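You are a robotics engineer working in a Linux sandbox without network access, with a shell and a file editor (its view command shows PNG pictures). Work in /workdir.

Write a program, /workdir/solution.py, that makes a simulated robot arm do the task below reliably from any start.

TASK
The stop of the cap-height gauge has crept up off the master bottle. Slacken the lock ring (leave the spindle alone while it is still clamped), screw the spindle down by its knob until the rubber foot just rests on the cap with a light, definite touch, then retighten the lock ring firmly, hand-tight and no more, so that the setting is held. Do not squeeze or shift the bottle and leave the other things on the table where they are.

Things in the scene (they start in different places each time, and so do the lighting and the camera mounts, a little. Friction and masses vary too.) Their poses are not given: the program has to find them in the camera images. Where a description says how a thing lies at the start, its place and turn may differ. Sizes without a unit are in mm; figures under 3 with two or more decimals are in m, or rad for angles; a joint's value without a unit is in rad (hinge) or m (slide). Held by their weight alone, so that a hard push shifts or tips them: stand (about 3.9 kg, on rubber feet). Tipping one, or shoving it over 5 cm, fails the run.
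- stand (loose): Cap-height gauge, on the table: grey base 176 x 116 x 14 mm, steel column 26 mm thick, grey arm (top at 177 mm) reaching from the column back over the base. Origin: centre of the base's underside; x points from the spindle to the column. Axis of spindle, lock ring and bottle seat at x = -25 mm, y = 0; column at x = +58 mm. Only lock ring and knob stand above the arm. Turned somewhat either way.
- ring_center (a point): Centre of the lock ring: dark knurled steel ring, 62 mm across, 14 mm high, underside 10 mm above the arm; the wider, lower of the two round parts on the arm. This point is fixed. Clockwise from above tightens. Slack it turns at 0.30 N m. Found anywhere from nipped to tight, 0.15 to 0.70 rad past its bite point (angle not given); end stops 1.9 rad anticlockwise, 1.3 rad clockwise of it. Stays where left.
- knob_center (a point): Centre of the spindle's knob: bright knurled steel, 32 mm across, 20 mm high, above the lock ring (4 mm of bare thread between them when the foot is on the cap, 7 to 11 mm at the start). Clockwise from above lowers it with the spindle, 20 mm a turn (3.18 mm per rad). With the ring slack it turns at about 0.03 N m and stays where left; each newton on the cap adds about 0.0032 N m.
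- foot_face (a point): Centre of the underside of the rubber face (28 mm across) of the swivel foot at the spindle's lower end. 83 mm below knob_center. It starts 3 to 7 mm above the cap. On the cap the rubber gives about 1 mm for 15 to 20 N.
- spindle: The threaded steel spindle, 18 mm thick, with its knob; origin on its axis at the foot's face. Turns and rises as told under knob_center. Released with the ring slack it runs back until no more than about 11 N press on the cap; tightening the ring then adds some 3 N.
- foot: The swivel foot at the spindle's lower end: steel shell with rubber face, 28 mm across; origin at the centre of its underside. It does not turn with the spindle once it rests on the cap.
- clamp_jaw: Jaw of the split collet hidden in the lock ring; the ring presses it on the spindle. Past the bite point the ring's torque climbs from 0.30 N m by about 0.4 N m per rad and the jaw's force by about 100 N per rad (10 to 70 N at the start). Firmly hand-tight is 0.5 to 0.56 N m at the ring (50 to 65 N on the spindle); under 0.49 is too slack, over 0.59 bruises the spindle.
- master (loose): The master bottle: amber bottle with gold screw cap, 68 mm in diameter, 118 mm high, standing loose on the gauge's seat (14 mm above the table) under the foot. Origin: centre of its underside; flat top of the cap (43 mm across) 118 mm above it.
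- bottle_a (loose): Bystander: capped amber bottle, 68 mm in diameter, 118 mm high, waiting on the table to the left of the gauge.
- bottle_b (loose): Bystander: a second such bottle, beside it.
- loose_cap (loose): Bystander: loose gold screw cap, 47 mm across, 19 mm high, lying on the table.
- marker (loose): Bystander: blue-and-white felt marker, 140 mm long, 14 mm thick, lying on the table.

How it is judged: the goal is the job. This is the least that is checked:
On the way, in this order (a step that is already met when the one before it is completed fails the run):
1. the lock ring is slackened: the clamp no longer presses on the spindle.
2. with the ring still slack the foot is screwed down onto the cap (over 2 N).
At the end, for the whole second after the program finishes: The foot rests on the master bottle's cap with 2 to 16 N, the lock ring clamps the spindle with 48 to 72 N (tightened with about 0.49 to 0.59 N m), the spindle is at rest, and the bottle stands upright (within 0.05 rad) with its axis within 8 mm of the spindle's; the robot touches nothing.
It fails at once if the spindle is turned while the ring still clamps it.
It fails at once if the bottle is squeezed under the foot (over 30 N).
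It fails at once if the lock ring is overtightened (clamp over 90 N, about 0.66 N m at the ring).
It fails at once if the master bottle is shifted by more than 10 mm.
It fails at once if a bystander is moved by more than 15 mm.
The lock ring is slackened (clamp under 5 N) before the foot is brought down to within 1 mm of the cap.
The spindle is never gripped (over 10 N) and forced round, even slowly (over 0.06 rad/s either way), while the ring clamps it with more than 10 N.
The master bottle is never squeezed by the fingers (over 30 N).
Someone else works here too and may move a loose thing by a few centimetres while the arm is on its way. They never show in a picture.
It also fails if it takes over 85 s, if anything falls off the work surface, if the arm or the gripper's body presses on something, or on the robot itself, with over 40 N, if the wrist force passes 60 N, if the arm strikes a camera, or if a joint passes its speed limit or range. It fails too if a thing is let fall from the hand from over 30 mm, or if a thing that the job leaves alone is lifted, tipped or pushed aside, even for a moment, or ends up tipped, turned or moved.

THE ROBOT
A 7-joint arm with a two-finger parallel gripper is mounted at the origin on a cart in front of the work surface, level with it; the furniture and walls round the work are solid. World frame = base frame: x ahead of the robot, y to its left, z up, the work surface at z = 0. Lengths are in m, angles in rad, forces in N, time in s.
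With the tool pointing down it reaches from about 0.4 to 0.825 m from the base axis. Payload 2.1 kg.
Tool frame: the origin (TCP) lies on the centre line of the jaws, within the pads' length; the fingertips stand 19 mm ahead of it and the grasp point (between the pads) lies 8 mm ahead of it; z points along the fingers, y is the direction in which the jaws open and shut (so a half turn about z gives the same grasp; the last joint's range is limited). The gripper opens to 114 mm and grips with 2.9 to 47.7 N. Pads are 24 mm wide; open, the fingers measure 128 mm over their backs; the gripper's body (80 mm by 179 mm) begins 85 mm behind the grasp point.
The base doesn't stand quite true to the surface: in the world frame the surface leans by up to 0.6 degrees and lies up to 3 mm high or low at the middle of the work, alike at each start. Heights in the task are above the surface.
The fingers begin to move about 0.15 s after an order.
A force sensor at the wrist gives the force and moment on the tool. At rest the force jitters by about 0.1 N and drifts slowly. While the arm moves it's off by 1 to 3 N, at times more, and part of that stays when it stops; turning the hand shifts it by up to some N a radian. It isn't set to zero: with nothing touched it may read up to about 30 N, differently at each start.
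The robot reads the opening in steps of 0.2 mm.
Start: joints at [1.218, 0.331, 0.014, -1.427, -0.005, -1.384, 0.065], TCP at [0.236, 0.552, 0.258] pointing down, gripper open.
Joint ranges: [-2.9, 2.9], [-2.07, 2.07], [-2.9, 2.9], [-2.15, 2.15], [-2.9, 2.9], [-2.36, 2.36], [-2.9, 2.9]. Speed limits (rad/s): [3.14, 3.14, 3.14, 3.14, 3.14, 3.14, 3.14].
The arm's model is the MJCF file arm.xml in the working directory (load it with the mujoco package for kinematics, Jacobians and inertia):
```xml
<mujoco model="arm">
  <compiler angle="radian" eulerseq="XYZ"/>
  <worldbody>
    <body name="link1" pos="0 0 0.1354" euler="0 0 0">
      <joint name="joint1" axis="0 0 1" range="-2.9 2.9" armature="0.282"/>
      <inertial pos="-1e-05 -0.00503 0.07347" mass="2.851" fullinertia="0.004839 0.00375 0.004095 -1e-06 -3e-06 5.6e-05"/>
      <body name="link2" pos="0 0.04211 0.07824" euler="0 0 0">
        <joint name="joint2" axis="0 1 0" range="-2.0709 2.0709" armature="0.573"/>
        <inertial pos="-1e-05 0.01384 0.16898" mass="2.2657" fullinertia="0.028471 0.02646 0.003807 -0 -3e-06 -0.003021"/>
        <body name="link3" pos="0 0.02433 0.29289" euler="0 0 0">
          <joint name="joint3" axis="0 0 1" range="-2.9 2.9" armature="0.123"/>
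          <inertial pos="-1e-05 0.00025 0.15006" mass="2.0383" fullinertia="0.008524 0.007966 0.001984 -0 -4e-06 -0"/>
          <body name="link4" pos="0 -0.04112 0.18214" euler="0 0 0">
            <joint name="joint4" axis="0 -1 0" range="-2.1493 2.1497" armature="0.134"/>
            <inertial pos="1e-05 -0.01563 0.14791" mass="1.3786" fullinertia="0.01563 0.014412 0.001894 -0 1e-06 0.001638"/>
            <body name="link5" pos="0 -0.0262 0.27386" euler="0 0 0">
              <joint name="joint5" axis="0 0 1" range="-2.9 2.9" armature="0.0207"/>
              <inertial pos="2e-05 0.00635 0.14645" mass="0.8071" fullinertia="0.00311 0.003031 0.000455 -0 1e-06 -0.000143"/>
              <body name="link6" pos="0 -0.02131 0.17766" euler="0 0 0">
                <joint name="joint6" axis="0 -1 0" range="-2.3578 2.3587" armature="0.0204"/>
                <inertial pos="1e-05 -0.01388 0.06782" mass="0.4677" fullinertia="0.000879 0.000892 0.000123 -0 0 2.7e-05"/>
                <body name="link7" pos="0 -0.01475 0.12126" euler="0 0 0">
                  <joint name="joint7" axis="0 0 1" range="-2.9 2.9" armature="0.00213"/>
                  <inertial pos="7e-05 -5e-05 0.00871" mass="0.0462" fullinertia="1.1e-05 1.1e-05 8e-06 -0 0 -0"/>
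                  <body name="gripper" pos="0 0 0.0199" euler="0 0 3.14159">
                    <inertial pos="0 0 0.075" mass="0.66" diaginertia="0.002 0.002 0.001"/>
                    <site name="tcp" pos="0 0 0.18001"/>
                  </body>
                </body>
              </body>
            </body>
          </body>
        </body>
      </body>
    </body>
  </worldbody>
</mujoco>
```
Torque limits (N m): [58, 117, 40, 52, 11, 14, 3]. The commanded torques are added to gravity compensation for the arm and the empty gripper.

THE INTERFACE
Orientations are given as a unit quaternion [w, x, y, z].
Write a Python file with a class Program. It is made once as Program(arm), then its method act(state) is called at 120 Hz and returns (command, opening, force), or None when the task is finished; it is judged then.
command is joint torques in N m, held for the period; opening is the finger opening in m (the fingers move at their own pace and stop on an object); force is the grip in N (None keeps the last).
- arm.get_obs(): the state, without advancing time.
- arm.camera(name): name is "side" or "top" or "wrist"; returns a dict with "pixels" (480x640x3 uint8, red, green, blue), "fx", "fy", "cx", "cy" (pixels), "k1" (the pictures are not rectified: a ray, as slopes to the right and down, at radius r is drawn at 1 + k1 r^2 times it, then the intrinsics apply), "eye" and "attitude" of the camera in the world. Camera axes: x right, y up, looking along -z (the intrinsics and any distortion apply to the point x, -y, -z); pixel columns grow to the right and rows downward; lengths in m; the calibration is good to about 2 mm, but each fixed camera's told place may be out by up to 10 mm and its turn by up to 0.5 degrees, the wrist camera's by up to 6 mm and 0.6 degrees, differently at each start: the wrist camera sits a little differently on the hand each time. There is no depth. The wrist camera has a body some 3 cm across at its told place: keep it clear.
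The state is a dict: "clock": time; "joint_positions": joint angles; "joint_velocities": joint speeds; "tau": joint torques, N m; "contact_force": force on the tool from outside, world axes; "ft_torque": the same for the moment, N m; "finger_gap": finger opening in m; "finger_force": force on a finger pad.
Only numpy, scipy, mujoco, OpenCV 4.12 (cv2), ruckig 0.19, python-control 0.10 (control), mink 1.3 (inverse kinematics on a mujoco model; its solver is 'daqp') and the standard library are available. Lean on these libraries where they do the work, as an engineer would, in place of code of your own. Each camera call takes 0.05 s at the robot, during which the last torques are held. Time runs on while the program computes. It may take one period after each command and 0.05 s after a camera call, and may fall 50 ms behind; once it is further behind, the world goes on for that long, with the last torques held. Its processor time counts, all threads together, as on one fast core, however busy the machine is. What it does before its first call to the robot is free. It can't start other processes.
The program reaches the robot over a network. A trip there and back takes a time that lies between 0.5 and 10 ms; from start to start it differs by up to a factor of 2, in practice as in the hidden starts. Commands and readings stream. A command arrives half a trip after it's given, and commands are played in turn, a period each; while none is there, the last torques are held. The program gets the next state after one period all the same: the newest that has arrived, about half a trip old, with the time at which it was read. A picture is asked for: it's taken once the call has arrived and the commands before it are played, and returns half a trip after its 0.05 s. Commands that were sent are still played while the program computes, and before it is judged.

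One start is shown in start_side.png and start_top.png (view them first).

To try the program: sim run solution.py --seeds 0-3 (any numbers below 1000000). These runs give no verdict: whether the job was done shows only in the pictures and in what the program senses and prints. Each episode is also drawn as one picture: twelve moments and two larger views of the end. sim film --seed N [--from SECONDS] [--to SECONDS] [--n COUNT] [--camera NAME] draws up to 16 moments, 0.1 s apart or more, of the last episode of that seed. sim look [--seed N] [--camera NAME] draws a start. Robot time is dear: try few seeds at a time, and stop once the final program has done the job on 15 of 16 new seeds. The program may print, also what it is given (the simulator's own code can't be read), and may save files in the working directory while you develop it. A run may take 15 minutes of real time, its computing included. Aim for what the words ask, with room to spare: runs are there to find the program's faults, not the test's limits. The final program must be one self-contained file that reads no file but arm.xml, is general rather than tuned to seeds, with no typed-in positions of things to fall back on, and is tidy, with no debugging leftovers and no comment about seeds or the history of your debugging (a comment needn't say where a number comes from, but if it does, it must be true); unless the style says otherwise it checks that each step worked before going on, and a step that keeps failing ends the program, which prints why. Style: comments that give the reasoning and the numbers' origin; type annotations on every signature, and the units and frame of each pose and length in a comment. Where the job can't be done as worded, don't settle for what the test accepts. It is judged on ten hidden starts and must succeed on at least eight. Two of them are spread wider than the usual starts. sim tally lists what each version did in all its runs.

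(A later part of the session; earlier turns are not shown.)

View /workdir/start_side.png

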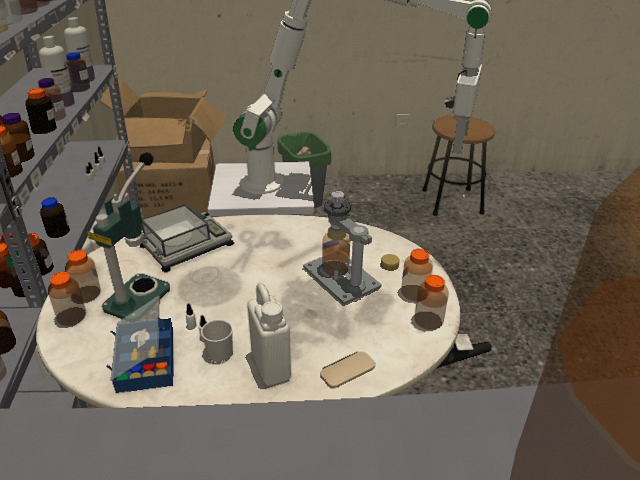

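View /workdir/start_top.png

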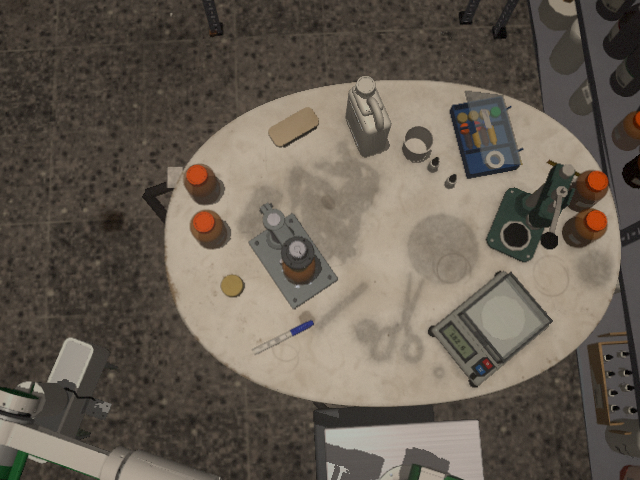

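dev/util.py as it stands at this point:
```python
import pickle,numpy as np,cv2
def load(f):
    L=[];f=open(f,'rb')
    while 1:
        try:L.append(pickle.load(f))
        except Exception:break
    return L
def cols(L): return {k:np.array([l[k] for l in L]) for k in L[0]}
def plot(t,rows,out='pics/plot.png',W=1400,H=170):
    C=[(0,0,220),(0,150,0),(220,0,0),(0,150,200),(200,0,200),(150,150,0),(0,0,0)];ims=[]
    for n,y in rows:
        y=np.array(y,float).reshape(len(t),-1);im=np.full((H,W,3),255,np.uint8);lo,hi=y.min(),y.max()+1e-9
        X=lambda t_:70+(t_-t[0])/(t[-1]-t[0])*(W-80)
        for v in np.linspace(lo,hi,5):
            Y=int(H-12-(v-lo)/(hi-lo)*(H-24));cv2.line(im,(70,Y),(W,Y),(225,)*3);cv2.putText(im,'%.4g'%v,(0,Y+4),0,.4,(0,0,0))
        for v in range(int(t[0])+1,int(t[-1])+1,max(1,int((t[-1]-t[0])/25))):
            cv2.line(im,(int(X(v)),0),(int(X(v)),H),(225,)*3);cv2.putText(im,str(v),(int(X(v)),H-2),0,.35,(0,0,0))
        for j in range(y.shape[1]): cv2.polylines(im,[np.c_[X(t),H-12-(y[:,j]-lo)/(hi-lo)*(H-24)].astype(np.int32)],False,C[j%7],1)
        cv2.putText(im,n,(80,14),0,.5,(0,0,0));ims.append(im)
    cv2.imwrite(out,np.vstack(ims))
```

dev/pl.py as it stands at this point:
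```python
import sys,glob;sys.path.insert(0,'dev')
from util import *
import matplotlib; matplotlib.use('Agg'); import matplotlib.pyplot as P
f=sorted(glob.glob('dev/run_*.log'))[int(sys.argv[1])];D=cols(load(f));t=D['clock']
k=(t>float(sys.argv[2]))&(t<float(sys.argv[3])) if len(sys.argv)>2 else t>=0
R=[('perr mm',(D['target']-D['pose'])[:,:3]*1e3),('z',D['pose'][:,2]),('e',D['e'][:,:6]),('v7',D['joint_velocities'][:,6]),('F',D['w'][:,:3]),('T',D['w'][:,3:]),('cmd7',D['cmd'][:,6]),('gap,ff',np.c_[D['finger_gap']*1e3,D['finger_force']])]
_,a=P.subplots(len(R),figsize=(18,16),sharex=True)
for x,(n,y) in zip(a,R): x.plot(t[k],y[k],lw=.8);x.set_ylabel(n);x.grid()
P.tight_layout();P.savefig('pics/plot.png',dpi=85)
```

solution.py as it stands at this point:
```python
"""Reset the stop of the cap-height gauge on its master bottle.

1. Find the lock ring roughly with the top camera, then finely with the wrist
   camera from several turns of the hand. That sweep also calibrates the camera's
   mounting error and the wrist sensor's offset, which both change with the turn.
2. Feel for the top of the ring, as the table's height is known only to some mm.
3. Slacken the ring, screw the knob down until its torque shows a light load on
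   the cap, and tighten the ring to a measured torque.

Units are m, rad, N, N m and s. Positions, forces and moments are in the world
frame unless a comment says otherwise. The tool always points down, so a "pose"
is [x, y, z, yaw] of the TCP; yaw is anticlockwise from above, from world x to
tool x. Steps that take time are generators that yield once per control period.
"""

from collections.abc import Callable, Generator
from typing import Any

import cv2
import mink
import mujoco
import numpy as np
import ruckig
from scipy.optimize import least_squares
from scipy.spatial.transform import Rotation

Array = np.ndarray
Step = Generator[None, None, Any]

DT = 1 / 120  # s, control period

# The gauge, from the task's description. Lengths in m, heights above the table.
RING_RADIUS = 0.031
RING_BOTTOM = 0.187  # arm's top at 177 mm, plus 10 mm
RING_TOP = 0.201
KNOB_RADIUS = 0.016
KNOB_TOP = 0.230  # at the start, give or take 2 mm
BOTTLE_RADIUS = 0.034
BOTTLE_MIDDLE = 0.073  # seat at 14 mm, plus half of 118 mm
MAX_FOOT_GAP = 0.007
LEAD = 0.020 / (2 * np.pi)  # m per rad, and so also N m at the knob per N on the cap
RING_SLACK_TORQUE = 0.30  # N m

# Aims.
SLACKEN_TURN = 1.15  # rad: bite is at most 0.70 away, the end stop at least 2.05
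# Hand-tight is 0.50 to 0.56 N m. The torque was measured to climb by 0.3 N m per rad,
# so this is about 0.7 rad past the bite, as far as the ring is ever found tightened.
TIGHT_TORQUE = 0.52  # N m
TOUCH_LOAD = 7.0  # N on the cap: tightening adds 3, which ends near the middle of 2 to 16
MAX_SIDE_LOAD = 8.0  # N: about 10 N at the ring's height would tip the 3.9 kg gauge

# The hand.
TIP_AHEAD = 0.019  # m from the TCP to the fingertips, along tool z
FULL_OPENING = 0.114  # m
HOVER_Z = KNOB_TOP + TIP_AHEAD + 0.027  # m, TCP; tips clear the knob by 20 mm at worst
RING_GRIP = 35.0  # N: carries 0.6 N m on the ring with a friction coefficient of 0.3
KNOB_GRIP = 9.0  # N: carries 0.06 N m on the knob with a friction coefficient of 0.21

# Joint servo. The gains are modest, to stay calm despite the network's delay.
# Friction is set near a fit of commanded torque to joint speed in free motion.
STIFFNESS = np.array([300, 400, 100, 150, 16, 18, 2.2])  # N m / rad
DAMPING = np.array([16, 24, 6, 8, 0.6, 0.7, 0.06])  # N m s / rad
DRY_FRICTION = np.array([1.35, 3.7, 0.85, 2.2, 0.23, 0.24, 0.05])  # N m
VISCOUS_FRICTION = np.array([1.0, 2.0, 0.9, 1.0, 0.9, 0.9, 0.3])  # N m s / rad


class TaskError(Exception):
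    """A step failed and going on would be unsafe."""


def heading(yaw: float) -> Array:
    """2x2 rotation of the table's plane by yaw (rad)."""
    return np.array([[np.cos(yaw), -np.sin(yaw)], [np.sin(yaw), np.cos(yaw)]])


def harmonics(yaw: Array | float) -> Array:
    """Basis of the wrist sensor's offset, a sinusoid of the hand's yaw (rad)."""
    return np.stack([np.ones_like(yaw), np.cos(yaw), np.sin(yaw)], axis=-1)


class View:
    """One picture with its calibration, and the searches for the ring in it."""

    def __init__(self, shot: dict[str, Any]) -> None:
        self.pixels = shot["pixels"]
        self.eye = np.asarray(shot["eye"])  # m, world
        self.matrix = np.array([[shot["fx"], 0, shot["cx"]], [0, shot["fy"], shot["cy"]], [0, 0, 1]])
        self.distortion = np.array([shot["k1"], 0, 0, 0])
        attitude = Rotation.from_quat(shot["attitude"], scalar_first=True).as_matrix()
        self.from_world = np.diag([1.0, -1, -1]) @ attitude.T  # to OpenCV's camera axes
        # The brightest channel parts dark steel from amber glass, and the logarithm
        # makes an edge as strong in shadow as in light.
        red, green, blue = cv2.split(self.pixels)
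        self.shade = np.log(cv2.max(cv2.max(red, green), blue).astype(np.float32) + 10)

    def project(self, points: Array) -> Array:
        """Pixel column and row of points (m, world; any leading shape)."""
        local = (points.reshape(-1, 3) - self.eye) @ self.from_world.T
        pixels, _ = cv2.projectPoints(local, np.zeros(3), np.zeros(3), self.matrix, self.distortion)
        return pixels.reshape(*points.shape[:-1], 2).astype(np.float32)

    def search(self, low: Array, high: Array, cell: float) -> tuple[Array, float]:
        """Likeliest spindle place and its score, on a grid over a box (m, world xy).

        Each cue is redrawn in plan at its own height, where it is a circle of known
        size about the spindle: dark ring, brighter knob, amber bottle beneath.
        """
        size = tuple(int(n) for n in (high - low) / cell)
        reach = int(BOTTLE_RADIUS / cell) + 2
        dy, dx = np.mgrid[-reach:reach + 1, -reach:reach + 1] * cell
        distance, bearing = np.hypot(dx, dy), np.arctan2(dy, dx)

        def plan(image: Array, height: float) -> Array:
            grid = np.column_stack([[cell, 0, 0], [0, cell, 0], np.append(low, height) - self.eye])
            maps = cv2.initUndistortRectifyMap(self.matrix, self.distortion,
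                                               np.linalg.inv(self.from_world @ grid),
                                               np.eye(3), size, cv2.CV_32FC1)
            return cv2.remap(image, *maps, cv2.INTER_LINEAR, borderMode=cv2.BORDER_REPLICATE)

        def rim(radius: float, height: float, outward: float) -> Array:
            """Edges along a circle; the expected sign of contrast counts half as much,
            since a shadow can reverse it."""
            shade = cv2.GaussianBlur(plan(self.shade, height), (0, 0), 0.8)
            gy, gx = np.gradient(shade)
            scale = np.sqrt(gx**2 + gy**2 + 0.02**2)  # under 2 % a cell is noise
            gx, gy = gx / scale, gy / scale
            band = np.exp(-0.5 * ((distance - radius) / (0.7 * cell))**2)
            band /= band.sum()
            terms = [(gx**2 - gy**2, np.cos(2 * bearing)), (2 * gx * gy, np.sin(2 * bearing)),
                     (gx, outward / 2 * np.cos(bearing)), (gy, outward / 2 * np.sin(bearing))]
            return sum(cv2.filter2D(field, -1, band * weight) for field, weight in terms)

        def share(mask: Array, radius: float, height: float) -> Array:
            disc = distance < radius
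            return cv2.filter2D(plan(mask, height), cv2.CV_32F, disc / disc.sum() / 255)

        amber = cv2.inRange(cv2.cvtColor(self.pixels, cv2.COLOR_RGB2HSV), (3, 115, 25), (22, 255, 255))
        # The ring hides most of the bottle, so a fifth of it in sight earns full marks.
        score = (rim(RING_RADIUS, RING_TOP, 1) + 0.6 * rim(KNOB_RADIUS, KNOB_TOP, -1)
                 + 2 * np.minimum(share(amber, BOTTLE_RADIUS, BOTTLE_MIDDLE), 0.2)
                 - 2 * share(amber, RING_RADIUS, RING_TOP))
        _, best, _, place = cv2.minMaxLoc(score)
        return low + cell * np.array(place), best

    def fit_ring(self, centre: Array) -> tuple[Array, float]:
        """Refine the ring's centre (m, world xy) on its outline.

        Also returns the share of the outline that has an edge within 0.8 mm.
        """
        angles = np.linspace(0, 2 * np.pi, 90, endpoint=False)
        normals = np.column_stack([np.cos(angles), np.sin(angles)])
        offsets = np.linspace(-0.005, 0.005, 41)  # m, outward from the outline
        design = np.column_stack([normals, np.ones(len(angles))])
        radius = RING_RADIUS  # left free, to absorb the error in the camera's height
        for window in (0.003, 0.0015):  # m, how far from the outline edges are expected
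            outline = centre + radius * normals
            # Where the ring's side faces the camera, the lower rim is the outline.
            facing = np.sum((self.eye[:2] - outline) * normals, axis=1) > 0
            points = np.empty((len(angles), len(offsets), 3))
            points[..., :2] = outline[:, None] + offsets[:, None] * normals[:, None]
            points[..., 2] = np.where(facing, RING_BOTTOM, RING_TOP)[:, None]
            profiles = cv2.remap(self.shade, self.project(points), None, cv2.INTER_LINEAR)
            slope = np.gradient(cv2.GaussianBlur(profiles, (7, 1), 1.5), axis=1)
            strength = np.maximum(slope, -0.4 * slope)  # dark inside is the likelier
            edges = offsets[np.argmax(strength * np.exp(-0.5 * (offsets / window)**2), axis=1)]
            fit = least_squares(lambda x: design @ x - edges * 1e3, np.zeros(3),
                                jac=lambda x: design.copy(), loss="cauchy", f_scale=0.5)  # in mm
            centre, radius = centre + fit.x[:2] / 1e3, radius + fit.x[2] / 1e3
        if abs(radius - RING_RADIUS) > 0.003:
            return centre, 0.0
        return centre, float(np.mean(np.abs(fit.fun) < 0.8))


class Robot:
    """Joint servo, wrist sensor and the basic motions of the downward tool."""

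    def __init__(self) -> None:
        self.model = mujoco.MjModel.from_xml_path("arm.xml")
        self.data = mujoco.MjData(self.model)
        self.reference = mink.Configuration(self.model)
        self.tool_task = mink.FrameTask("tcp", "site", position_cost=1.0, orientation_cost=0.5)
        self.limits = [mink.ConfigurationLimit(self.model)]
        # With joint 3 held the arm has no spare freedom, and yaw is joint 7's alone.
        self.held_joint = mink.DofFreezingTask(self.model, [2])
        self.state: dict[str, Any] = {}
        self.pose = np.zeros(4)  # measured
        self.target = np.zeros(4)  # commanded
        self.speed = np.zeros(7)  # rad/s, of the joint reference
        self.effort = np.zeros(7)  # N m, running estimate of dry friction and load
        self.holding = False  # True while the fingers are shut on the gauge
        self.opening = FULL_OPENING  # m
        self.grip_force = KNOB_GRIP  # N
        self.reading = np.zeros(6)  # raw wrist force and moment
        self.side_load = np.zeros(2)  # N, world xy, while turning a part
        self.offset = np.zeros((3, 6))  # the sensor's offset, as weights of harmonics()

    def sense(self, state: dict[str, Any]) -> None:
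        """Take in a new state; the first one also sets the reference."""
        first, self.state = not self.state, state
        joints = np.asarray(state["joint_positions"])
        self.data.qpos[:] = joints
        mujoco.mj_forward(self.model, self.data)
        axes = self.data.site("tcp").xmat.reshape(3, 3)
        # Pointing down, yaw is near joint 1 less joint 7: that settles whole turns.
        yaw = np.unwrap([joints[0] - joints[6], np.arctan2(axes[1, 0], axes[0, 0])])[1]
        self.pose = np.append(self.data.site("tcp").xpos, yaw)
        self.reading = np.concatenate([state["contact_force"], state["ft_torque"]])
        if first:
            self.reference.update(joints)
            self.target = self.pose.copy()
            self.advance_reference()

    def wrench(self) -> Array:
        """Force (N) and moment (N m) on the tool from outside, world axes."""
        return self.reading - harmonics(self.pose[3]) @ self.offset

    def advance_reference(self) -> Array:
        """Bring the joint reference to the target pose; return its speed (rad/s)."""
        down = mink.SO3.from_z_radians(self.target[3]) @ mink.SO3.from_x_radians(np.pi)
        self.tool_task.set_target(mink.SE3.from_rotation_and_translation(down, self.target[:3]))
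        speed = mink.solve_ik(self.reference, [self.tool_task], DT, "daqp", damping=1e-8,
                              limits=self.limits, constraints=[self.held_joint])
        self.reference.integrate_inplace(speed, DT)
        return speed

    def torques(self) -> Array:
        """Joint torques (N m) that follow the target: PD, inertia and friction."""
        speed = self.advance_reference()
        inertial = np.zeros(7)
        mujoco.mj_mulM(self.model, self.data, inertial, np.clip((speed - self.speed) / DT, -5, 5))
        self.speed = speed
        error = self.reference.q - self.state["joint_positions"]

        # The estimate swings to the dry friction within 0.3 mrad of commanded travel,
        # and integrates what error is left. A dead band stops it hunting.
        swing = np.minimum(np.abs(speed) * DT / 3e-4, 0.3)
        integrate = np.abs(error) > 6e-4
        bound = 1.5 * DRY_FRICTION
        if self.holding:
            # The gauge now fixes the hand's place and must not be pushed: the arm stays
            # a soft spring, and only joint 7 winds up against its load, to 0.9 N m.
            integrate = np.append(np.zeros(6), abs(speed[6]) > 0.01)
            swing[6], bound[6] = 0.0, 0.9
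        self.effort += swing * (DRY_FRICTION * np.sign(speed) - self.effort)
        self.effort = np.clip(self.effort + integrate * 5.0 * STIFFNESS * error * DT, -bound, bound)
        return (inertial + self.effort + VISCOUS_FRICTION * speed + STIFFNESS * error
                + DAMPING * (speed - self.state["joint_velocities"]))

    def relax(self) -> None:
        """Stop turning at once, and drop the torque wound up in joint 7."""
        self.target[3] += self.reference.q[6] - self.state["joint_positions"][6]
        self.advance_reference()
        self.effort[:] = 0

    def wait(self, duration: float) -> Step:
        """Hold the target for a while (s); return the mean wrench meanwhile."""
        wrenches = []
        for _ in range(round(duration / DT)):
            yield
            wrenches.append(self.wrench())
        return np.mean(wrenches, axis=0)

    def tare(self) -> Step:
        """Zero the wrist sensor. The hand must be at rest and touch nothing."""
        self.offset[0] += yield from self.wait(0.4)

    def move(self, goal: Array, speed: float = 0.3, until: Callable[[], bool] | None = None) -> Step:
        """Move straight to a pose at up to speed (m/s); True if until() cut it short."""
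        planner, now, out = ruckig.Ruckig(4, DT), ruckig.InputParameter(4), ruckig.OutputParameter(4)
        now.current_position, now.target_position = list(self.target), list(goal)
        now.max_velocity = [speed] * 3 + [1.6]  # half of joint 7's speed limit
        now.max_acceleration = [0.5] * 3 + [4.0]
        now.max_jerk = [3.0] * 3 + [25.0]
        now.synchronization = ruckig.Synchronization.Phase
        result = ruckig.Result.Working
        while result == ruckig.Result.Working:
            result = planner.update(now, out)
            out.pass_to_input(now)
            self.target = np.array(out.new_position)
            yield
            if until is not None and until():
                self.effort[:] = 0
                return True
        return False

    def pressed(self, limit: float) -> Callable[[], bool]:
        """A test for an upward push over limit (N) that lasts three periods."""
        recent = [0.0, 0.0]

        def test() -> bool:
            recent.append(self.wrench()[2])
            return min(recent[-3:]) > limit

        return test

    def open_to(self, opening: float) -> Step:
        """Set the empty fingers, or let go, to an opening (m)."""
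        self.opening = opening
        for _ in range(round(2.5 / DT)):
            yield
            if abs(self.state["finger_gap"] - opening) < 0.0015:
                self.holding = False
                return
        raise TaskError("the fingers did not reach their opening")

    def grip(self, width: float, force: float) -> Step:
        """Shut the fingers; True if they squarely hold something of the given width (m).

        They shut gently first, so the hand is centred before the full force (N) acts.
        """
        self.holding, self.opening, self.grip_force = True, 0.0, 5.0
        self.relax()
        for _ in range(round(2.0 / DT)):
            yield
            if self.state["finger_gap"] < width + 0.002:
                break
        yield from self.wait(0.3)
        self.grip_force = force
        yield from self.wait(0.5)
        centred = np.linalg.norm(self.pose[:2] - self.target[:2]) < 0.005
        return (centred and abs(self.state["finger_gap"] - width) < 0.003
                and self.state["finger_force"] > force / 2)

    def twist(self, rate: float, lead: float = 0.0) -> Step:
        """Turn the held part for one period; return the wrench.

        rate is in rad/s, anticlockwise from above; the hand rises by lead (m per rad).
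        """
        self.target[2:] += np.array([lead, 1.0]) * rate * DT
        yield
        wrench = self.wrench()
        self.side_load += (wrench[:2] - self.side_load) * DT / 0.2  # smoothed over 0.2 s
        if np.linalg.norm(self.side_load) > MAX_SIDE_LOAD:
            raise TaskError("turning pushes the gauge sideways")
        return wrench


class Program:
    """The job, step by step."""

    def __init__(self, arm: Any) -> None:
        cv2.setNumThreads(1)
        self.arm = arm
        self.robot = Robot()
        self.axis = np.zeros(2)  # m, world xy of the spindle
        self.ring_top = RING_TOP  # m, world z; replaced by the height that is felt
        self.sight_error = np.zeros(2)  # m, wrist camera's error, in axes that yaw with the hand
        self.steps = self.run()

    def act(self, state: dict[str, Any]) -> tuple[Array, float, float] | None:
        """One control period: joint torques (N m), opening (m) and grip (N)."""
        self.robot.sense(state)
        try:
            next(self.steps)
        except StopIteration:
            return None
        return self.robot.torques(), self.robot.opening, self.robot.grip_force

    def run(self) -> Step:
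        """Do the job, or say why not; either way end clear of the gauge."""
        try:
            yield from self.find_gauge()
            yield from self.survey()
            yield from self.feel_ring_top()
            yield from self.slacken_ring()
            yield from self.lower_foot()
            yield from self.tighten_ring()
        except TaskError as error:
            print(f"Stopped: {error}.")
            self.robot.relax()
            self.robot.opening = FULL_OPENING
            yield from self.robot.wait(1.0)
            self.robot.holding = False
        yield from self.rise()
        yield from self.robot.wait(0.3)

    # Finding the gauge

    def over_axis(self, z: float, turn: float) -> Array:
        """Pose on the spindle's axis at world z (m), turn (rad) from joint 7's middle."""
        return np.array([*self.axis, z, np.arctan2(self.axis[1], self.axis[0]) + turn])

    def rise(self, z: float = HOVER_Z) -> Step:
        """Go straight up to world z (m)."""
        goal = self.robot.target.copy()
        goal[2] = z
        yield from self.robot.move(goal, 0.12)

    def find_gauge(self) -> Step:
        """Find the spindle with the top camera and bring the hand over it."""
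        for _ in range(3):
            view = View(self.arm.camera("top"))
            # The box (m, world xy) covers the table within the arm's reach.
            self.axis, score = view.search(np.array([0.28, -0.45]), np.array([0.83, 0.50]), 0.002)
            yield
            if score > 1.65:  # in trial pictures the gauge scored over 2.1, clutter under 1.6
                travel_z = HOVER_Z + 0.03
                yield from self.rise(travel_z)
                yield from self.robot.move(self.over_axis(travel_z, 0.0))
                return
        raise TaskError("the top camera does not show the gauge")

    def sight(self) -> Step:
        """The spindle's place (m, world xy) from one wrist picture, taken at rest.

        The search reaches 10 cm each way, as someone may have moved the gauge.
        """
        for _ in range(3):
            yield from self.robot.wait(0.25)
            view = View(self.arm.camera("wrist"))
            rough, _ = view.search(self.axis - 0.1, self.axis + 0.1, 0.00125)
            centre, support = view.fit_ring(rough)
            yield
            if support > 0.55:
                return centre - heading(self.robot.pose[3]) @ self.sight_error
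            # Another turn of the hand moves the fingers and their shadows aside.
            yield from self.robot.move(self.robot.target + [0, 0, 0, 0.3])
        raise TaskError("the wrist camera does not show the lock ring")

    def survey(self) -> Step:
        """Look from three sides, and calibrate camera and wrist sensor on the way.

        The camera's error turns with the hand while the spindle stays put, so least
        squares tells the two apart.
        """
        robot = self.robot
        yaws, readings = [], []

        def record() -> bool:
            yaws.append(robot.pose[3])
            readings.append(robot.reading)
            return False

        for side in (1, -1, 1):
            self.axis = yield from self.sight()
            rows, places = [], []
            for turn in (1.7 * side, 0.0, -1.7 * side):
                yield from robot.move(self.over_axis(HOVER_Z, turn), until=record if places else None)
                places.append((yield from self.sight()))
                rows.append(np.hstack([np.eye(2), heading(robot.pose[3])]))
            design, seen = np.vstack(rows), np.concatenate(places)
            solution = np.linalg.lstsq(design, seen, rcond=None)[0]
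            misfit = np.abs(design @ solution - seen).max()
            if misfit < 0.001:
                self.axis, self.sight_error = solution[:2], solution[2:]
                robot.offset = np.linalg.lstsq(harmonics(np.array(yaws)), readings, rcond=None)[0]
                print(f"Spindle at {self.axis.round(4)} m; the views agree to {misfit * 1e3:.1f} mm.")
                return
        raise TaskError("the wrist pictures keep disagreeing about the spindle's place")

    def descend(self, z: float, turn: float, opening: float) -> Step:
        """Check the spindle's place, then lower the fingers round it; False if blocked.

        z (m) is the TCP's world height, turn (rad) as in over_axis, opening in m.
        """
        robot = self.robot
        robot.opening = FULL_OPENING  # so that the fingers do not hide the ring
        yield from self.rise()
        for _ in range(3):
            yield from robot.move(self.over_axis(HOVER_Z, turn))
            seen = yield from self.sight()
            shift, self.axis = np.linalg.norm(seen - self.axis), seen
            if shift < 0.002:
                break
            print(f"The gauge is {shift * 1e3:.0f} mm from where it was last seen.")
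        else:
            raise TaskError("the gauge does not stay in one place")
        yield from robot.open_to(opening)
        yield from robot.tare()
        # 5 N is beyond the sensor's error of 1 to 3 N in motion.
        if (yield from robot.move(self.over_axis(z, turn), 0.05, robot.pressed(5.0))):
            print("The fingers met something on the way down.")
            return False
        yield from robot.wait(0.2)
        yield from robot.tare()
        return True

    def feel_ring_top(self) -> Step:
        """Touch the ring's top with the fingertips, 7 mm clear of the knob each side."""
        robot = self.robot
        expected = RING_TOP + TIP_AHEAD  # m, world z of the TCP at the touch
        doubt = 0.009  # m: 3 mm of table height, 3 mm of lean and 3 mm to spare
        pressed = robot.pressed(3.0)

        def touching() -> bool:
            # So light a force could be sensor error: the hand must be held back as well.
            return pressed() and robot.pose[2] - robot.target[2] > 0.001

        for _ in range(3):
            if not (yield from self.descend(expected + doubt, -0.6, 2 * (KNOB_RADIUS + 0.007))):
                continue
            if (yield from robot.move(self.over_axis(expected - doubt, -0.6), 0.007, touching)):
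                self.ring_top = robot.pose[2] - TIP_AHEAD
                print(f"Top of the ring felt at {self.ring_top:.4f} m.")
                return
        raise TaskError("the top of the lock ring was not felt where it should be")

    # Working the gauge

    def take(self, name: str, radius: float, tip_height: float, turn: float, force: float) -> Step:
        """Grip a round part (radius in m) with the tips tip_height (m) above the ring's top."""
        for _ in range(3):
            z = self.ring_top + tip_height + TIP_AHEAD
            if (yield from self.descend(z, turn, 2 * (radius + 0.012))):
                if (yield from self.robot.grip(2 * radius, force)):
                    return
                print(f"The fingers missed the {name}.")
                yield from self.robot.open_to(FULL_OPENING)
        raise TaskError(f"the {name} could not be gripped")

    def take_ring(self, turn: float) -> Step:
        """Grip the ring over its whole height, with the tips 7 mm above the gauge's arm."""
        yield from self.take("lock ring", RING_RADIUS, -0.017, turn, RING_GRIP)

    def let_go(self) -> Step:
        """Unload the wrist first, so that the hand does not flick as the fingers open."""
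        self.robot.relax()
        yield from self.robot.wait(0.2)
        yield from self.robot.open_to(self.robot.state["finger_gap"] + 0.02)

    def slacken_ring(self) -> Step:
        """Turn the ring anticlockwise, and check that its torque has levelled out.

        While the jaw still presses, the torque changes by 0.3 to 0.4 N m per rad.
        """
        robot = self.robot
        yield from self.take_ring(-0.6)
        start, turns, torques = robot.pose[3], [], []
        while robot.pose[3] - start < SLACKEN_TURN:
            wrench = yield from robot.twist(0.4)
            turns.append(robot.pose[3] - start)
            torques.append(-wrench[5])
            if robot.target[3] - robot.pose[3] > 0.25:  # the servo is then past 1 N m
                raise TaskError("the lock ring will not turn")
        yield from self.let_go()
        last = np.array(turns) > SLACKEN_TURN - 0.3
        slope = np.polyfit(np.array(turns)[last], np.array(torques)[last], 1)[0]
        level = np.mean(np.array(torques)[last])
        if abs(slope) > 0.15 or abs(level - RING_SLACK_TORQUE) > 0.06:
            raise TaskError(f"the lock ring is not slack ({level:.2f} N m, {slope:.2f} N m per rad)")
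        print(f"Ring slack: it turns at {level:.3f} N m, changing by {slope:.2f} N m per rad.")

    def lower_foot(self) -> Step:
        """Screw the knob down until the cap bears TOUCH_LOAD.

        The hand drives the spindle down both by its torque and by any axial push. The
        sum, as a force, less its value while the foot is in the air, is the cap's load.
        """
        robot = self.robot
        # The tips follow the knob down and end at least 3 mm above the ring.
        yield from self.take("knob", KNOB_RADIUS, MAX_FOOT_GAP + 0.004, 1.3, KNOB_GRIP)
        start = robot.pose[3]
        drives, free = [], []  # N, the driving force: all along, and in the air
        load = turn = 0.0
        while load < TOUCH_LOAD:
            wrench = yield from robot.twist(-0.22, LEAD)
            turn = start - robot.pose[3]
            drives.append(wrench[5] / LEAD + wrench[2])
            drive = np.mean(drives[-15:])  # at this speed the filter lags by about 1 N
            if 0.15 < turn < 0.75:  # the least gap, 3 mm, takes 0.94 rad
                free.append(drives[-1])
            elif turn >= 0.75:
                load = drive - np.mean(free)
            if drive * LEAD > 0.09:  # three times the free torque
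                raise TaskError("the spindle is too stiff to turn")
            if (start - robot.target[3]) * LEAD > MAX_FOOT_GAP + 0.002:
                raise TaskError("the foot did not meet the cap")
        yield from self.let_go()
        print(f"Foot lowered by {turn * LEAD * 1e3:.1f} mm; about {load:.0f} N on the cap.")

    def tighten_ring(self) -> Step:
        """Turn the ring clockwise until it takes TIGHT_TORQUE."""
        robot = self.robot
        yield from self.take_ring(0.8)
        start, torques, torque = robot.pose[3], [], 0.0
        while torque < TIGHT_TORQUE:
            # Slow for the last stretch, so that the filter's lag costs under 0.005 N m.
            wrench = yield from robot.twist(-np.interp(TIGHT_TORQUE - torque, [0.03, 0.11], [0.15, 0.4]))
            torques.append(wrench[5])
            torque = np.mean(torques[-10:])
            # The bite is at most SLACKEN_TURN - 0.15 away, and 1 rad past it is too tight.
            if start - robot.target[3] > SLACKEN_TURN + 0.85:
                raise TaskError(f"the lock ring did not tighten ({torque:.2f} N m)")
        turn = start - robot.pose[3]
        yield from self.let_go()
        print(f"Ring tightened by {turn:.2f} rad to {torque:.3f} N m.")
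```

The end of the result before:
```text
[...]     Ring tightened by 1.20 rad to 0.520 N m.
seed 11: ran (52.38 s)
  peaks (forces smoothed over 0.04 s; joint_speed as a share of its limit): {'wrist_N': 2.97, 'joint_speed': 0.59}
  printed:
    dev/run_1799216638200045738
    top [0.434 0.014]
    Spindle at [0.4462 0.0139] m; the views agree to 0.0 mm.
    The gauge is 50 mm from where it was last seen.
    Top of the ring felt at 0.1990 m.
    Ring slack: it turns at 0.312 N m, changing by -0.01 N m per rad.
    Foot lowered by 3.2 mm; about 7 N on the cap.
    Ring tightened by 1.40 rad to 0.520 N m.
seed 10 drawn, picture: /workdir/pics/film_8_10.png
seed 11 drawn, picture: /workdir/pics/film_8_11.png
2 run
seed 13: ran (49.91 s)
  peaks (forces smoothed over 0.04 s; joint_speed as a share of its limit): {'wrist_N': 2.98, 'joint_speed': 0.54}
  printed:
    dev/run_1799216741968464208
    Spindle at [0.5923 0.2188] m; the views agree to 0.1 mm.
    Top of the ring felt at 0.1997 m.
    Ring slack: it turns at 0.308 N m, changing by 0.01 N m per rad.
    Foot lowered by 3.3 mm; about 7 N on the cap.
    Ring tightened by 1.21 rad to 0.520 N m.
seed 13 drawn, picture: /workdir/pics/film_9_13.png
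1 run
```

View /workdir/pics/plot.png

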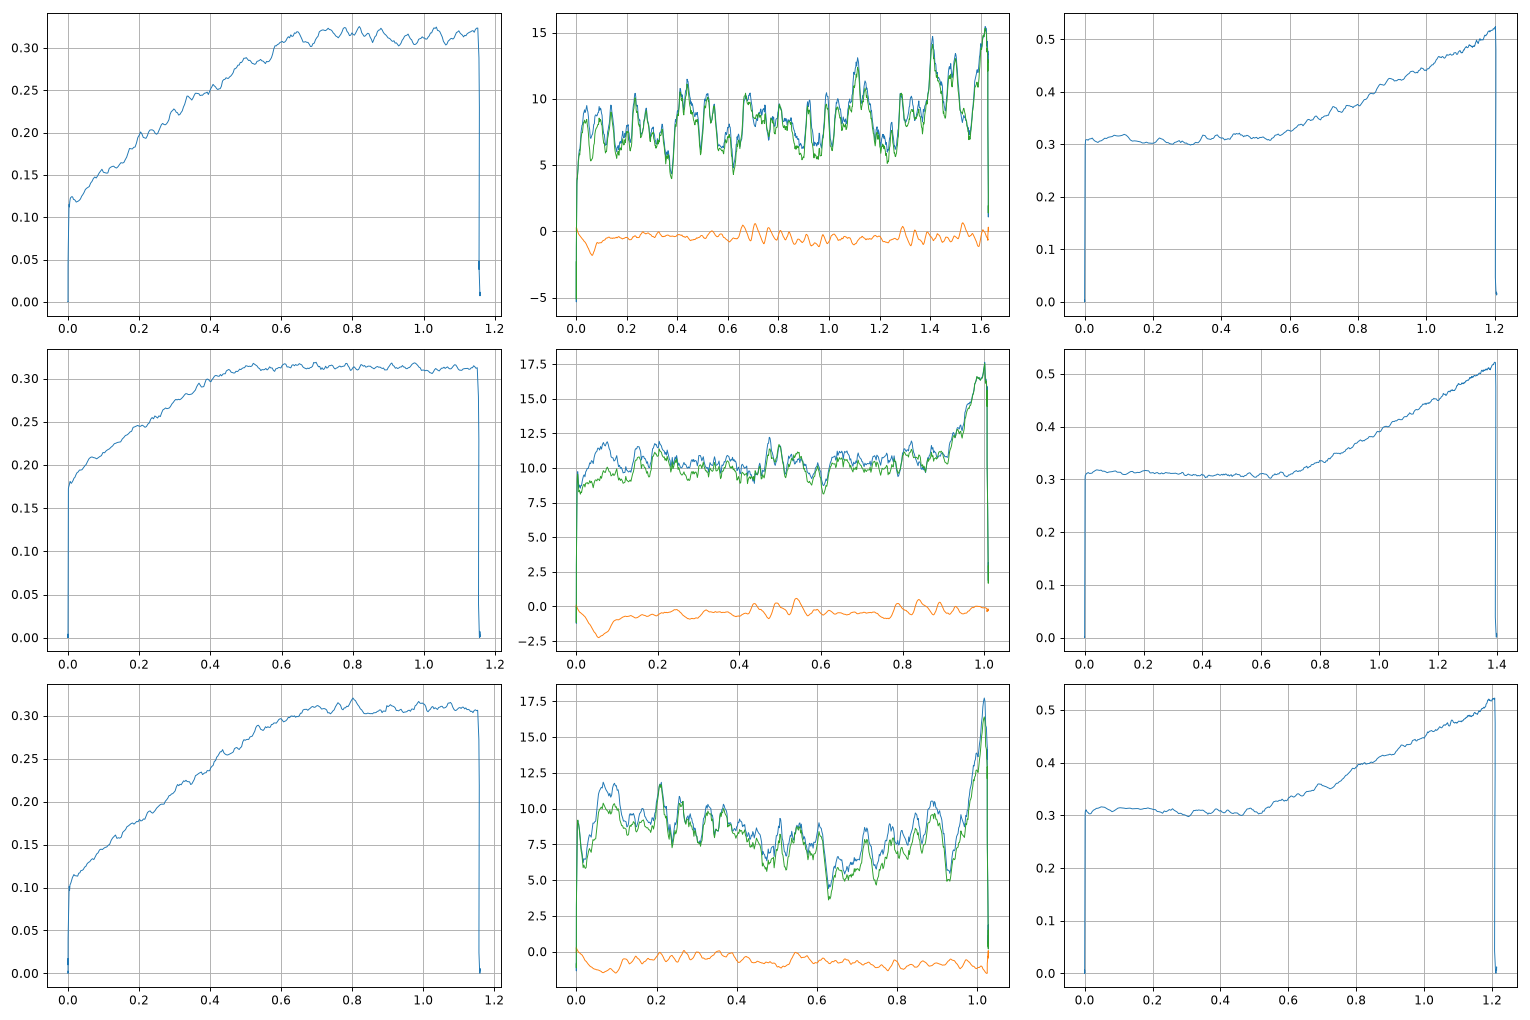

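```bash
cd /workdir && cat > dev/tk.py <<'E'
import sys,glob;sys.path[:0]=['dev','.']
from util import *
import matplotlib; matplotlib.use('Agg'); import matplotlib.pyplot as P
from scipy.ndimage import label,uniform_filter1d as U
F=sorted(glob.glob('dev/run_*.log'))[-int(sys.argv[1]):];L=.003183
_,a=P.subplots(len(F),3,figsize=(18,4*len(F)),squeeze=False,width_ratios=[2,1,1])
for f,ax in zip(F,a):
    D=cols(load(f));l,n=label(D['hold']);t=D['clock'];v=np.gradient(D['joint_positions'][:,6])*120;c=D['cmd'][:,6]
    k=(~D['hold'])&(np.abs(v)>.1)&(np.abs(v)<1.9)&(U(np.gradient(t),9)<.0085);x=np.linalg.lstsq(np.c_[np.sign(v),v,np.gradient(U(v,5))*120][k],c[k],rcond=None)[0];print(x)
    m=c-x[1]*v-x[0];k=l==2;w=D['w']
    k2=k&(t>t[k][-1]-2)
    for q,kk in((ax[0],k),(ax[1],k2)): q.plot(t[kk],U(w[:,5]/L+w[:,2],15)[kk],t[kk],U(m/L,6)[kk],t[kk],U(m/L+w[:,2],6)[kk],lw=.8);q.set_ylim(0,22);q.grid()
    k=(l==3)&(v>.05);ax[2].plot(U(w[:,5],15)[k],U(m,15)[k],'.',ms=2);ax[2].plot([.3,.55],[.3,.55]);ax[2].grid()
P.tight_layout();P.savefig('pics/plot.png',dpi=85)
E
python dev/tk.py 3
```

View /workdir/pics/plot.png

```text
[0.04807093 0.24797682 0.00775076]
[0.04897978 0.24777809 0.0058421 ]
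[0.04679397 0.24897217 0.00767696]
```

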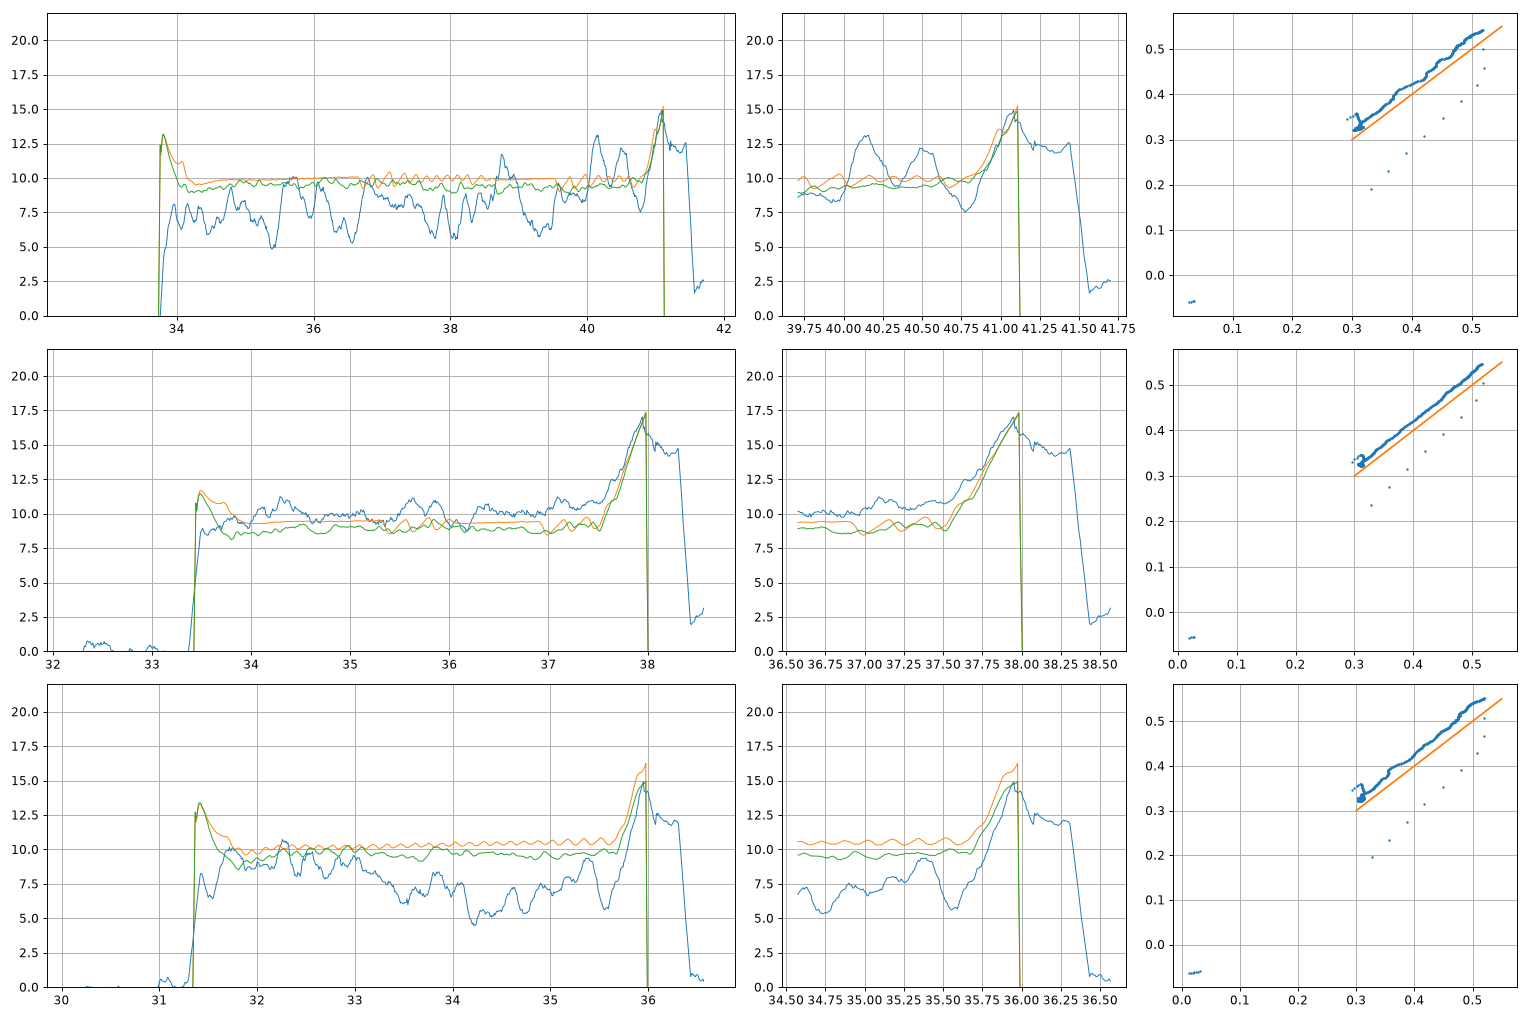

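```bash
cd /workdir && python - <<'E'
s=open('solution.py').read()
def R(a,b):
    global s
    assert s.count(a)==1,a
    s=s.replace(a,b)
R("0.9, 0.9, 0.3])","0.9, 0.9, 0.25])")
R("TIGHT_TORQUE = 0.52 ","TIGHT_TORQUE = 0.525 ")
R("""        self.holding = False  # True""","""        self.command = np.zeros(7)  # N m, the torques last sent
        self.holding = False  # True""")
R("""        return (inertial + self.effort + VISCOUS_FRICTION * speed + STIFFNESS * error
                + DAMPING * (speed - self.state["joint_velocities"]))
""","""        self.command = (inertial + self.effort + VISCOUS_FRICTION * speed + STIFFNESS * error
                        + DAMPING * (speed - self.state["joint_velocities"]))
        return self.command
""")
a=s.index("    def twist(");b=s.index("class Program")
s=s[:a]+'''    def twist(self, rate: float, stroke: Stroke, lead: float = 0.0) -> Step:
        """Turn the held part for one period, and add what was sensed to stroke.

        rate is in rad/s, anticlockwise from above; the hand rises by lead (m per rad).
        """
        before, sign = self.state, np.sign(rate)
        self.target[2:] += np.array([lead, 1.0]) * rate * DT
        yield
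        wrench = self.wrench()
        travel = before["joint_positions"][6] - self.state["joint_positions"][6]  # anticlockwise
        speed = travel / max(self.state["clock"] - before["clock"], DT)
        stroke.turn.append(sign * (self.pose[3] - stroke.start))
        stroke.wrist.append(-sign * wrench[5])
        stroke.drive.append(-sign * (self.command[6] + VISCOUS_FRICTION[6] * speed) - DRY_FRICTION[6])
        stroke.force.append(wrench[:3])
        if np.linalg.norm(recent(stroke.force, 0.25)[:2]) > MAX_SIDE_LOAD:
            raise TaskError("turning pushes the gauge sideways")


'''+s[b:]
R("""        self.side_load = np.zeros(2)  # N, world xy, while turning a part
""","")
R("from typing import Any","from dataclasses import dataclass, field\nfrom typing import Any")
R("cv2.filter2D(field, -1, band * weight) for field, weight","cv2.filter2D(image, -1, band * weight) for image, weight")
R('''class View:''','''def recent(samples: list[Any], duration: float) -> Array:
    """Mean of the last duration (s) of samples taken once a period."""
    return np.mean(samples[-round(duration / DT):], axis=0)


@dataclass
class Stroke:
    """What is sensed, each period, while a part is turned.

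    Turns and torques count in the direction of turning. The torque is known twice
    over: the wrist sensor is true on average but wanders by up to 0.02 N m in motion,
    while joint 7's drive is smooth but reads about 5 % high under load.
    """

    start: float  # rad, the hand's yaw at the outset
    turn: list[float] = field(default_factory=list)  # rad
    wrist: list[float] = field(default_factory=list)  # N m
    drive: list[float] = field(default_factory=list)  # N m, less the joint's own friction
    force: list[Array] = field(default_factory=list)  # N on the tool, world axes


class View:''')
R("""        recent = [0.0, 0.0]
""","""        pushes = [0.0, 0.0]
""")
R("recent.append(self","pushes.append(self");R("min(recent[-3:])","min(pushes[-3:])")
s=s[:s.index("    def slacken_ring")]+'''    def slacken_ring(self) -> Step:
        """Turn the ring anticlockwise, and check that its torque has levelled out.

        While the jaw still presses, the torque changes by 0.3 to 0.4 N m per rad.
        """
        robot = self.robot
        yield from self.take_ring(-0.6)
        stroke = Stroke(robot.pose[3])
        while robot.pose[3] - stroke.start < SLACKEN_TURN:
            yield from robot.twist(0.4, stroke)
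            if recent(stroke.wrist, 0.1) > 0.8:  # well over the most it is tightened with
                raise TaskError("the lock ring will not turn")
        yield from self.let_go()
        last = round(0.75 / DT)  # the last 0.3 rad
        slope = np.polyfit(stroke.turn[-last:], stroke.drive[-last:], 1)[0]
        level = np.mean(stroke.wrist[-last:])
        if abs(slope) > 0.15 or abs(level - RING_SLACK_TORQUE) > 0.06:
            raise TaskError(f"the lock ring is not slack ({level:.2f} N m, {slope:.2f} N m per rad)")
        print(f"Ring slack: it turns at {level:.3f} N m, changing by {slope:.2f} N m per rad.")

    def lower_foot(self) -> Step:
        """Screw the knob down until the cap bears TOUCH_LOAD.

        The hand urges the spindle down both by its torque and by any axial push. The
        sum, as a thrust, less its value while the foot is in the air, is the cap's load.
        TOUCH_LOAD is only 0.022 N m, so the torque is taken from joint 7's drive.
        """
        robot = self.robot
        # The tips follow the knob down and end at least 3 mm above the ring.
        yield from self.take("knob", KNOB_RADIUS, MAX_FOOT_GAP + 0.004, 1.3, KNOB_GRIP)
        stroke, free_thrusts, load = Stroke(robot.pose[3]), [], 0.0
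        while load < TOUCH_LOAD:
            yield from robot.twist(-0.25, stroke, LEAD)  # on the cap, some 2 N per 0.1 s
            thrust = recent(stroke.drive, 0.06) / LEAD + recent(stroke.force, 0.06)[2]
            if 0.2 < stroke.turn[-1] < 0.7:  # the least gap, 3 mm, takes 0.94 rad
                free_thrusts.append(thrust)
            elif stroke.turn[-1] >= 0.7:
                load = thrust - np.median(free_thrusts)
            if thrust * LEAD > 0.09:  # three times the free torque, or 19 N on the cap
                raise TaskError("the spindle is too stiff to turn")
            if stroke.turn[-1] * LEAD > MAX_FOOT_GAP + 0.002:
                raise TaskError("the foot did not meet the cap")
        yield from self.let_go()
        print(f"Foot lowered by {stroke.turn[-1] * LEAD * 1e3:.1f} mm; about {load:.0f} N on the cap.")

    def tighten_ring(self) -> Step:
        """Turn the ring clockwise until it takes TIGHT_TORQUE."""
        robot = self.robot
        yield from self.take_ring(0.8)
        stroke, torque = Stroke(robot.pose[3]), 0.0
        while torque < TIGHT_TORQUE:
            # Slow for the last stretch, so that the filter's lag costs under 0.005 N m.
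            yield from robot.twist(-np.interp(TIGHT_TORQUE - torque, [0.03, 0.11], [0.15, 0.4]), stroke)
            # The drive gives the quick changes, the wrist sensor the level.
            torque = recent(stroke.drive, 0.1) + recent(stroke.wrist, 1.5) - recent(stroke.drive, 1.5)
            # The bite is at most SLACKEN_TURN - 0.15 away, and 1 rad past it is too tight.
            if stroke.turn[-1] > SLACKEN_TURN + 0.85:
                raise TaskError(f"the lock ring did not tighten ({torque:.2f} N m)")
        yield from self.let_go()
        print(f"Ring tightened by {stroke.turn[-1]:.2f} rad to {torque:.3f} N m "
              f"(wrist sensor alone: {recent(stroke.wrist, 0.1):.3f}).")
'''
open('solution.py','w').write(s)
E
cat solution.py dev/tail.py > dev/logged.py; sim run dev/logged.py --seeds 30-32; python dev/tk.py 3
```

View /workdir/pics/plot.png

```text
seed 30: ran (52.83 s)
  peaks (forces smoothed over 0.04 s; joint_speed as a share of its limit): {'wrist_N': 2.76, 'joint_speed': 0.52}
  printed:
    dev/run_1799216920134610875
    Spindle at [0.4848 0.0906] m; the views agree to 0.0 mm.
    Top of the ring felt at 0.1992 m.
    Ring slack: it turns at 0.314 N m, changing by -0.00 N m per rad.
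    Foot lowered by 5.3 mm; about 7 N on the cap.
    Ring tightened by 1.38 rad to 0.525 N m (wrist sensor alone: 0.517).
seed 31: ran (50.38 s)
  peaks (forces smoothed over 0.04 s; joint_speed as a share of its limit): {'wrist_N': 2.86, 'joint_speed': 0.53}
  printed:
    dev/run_1799216920151831579
    Spindle at [0.475  0.0223] m; the views agree to 0.1 mm.
    Top of the ring felt at 0.1990 m.
    Ring slack: it turns at 0.311 N m, changing by -0.00 N m per rad.
    Foot lowered by 3.0 mm; about 7 N on the cap.
    Ring tightened by 1.58 rad to 0.525 N m (wrist sensor alone: 0.522).
seed 32: ran (50.93 s)
  peaks (forces smoothed over 0.04 s; joint_speed as a share of its limit): {'wrist_N': 2.68, 'joint_speed': 0.53}
  printed:
    dev/run_1799216920198739268
    Spindle at [0.5249 0.009 ] m; the views agree to 0.0 mm.
    Top of the ring felt at 0.1989 m.
    Ring slack: it turns at 0.308 N m, changing by -0.00 N m per rad.
    Foot lowered by 3.6 mm; about 7 N on the cap.
    Ring tightened by 1.48 rad to 0.525 N m (wrist sensor alone: 0.528).
seed 30 drawn, picture: /workdir/pics/film_12_30.png
seed 31 drawn, picture: /workdir/pics/film_12_31.png
seed 32 drawn, picture: /workdir/pics/film_12_32.png
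3 run
[0.04822257 0.24850719 0.0059137 ]
[0.04842444 0.24784364 0.00771509]
[0.0476532  0.24880788 0.00587529]
```

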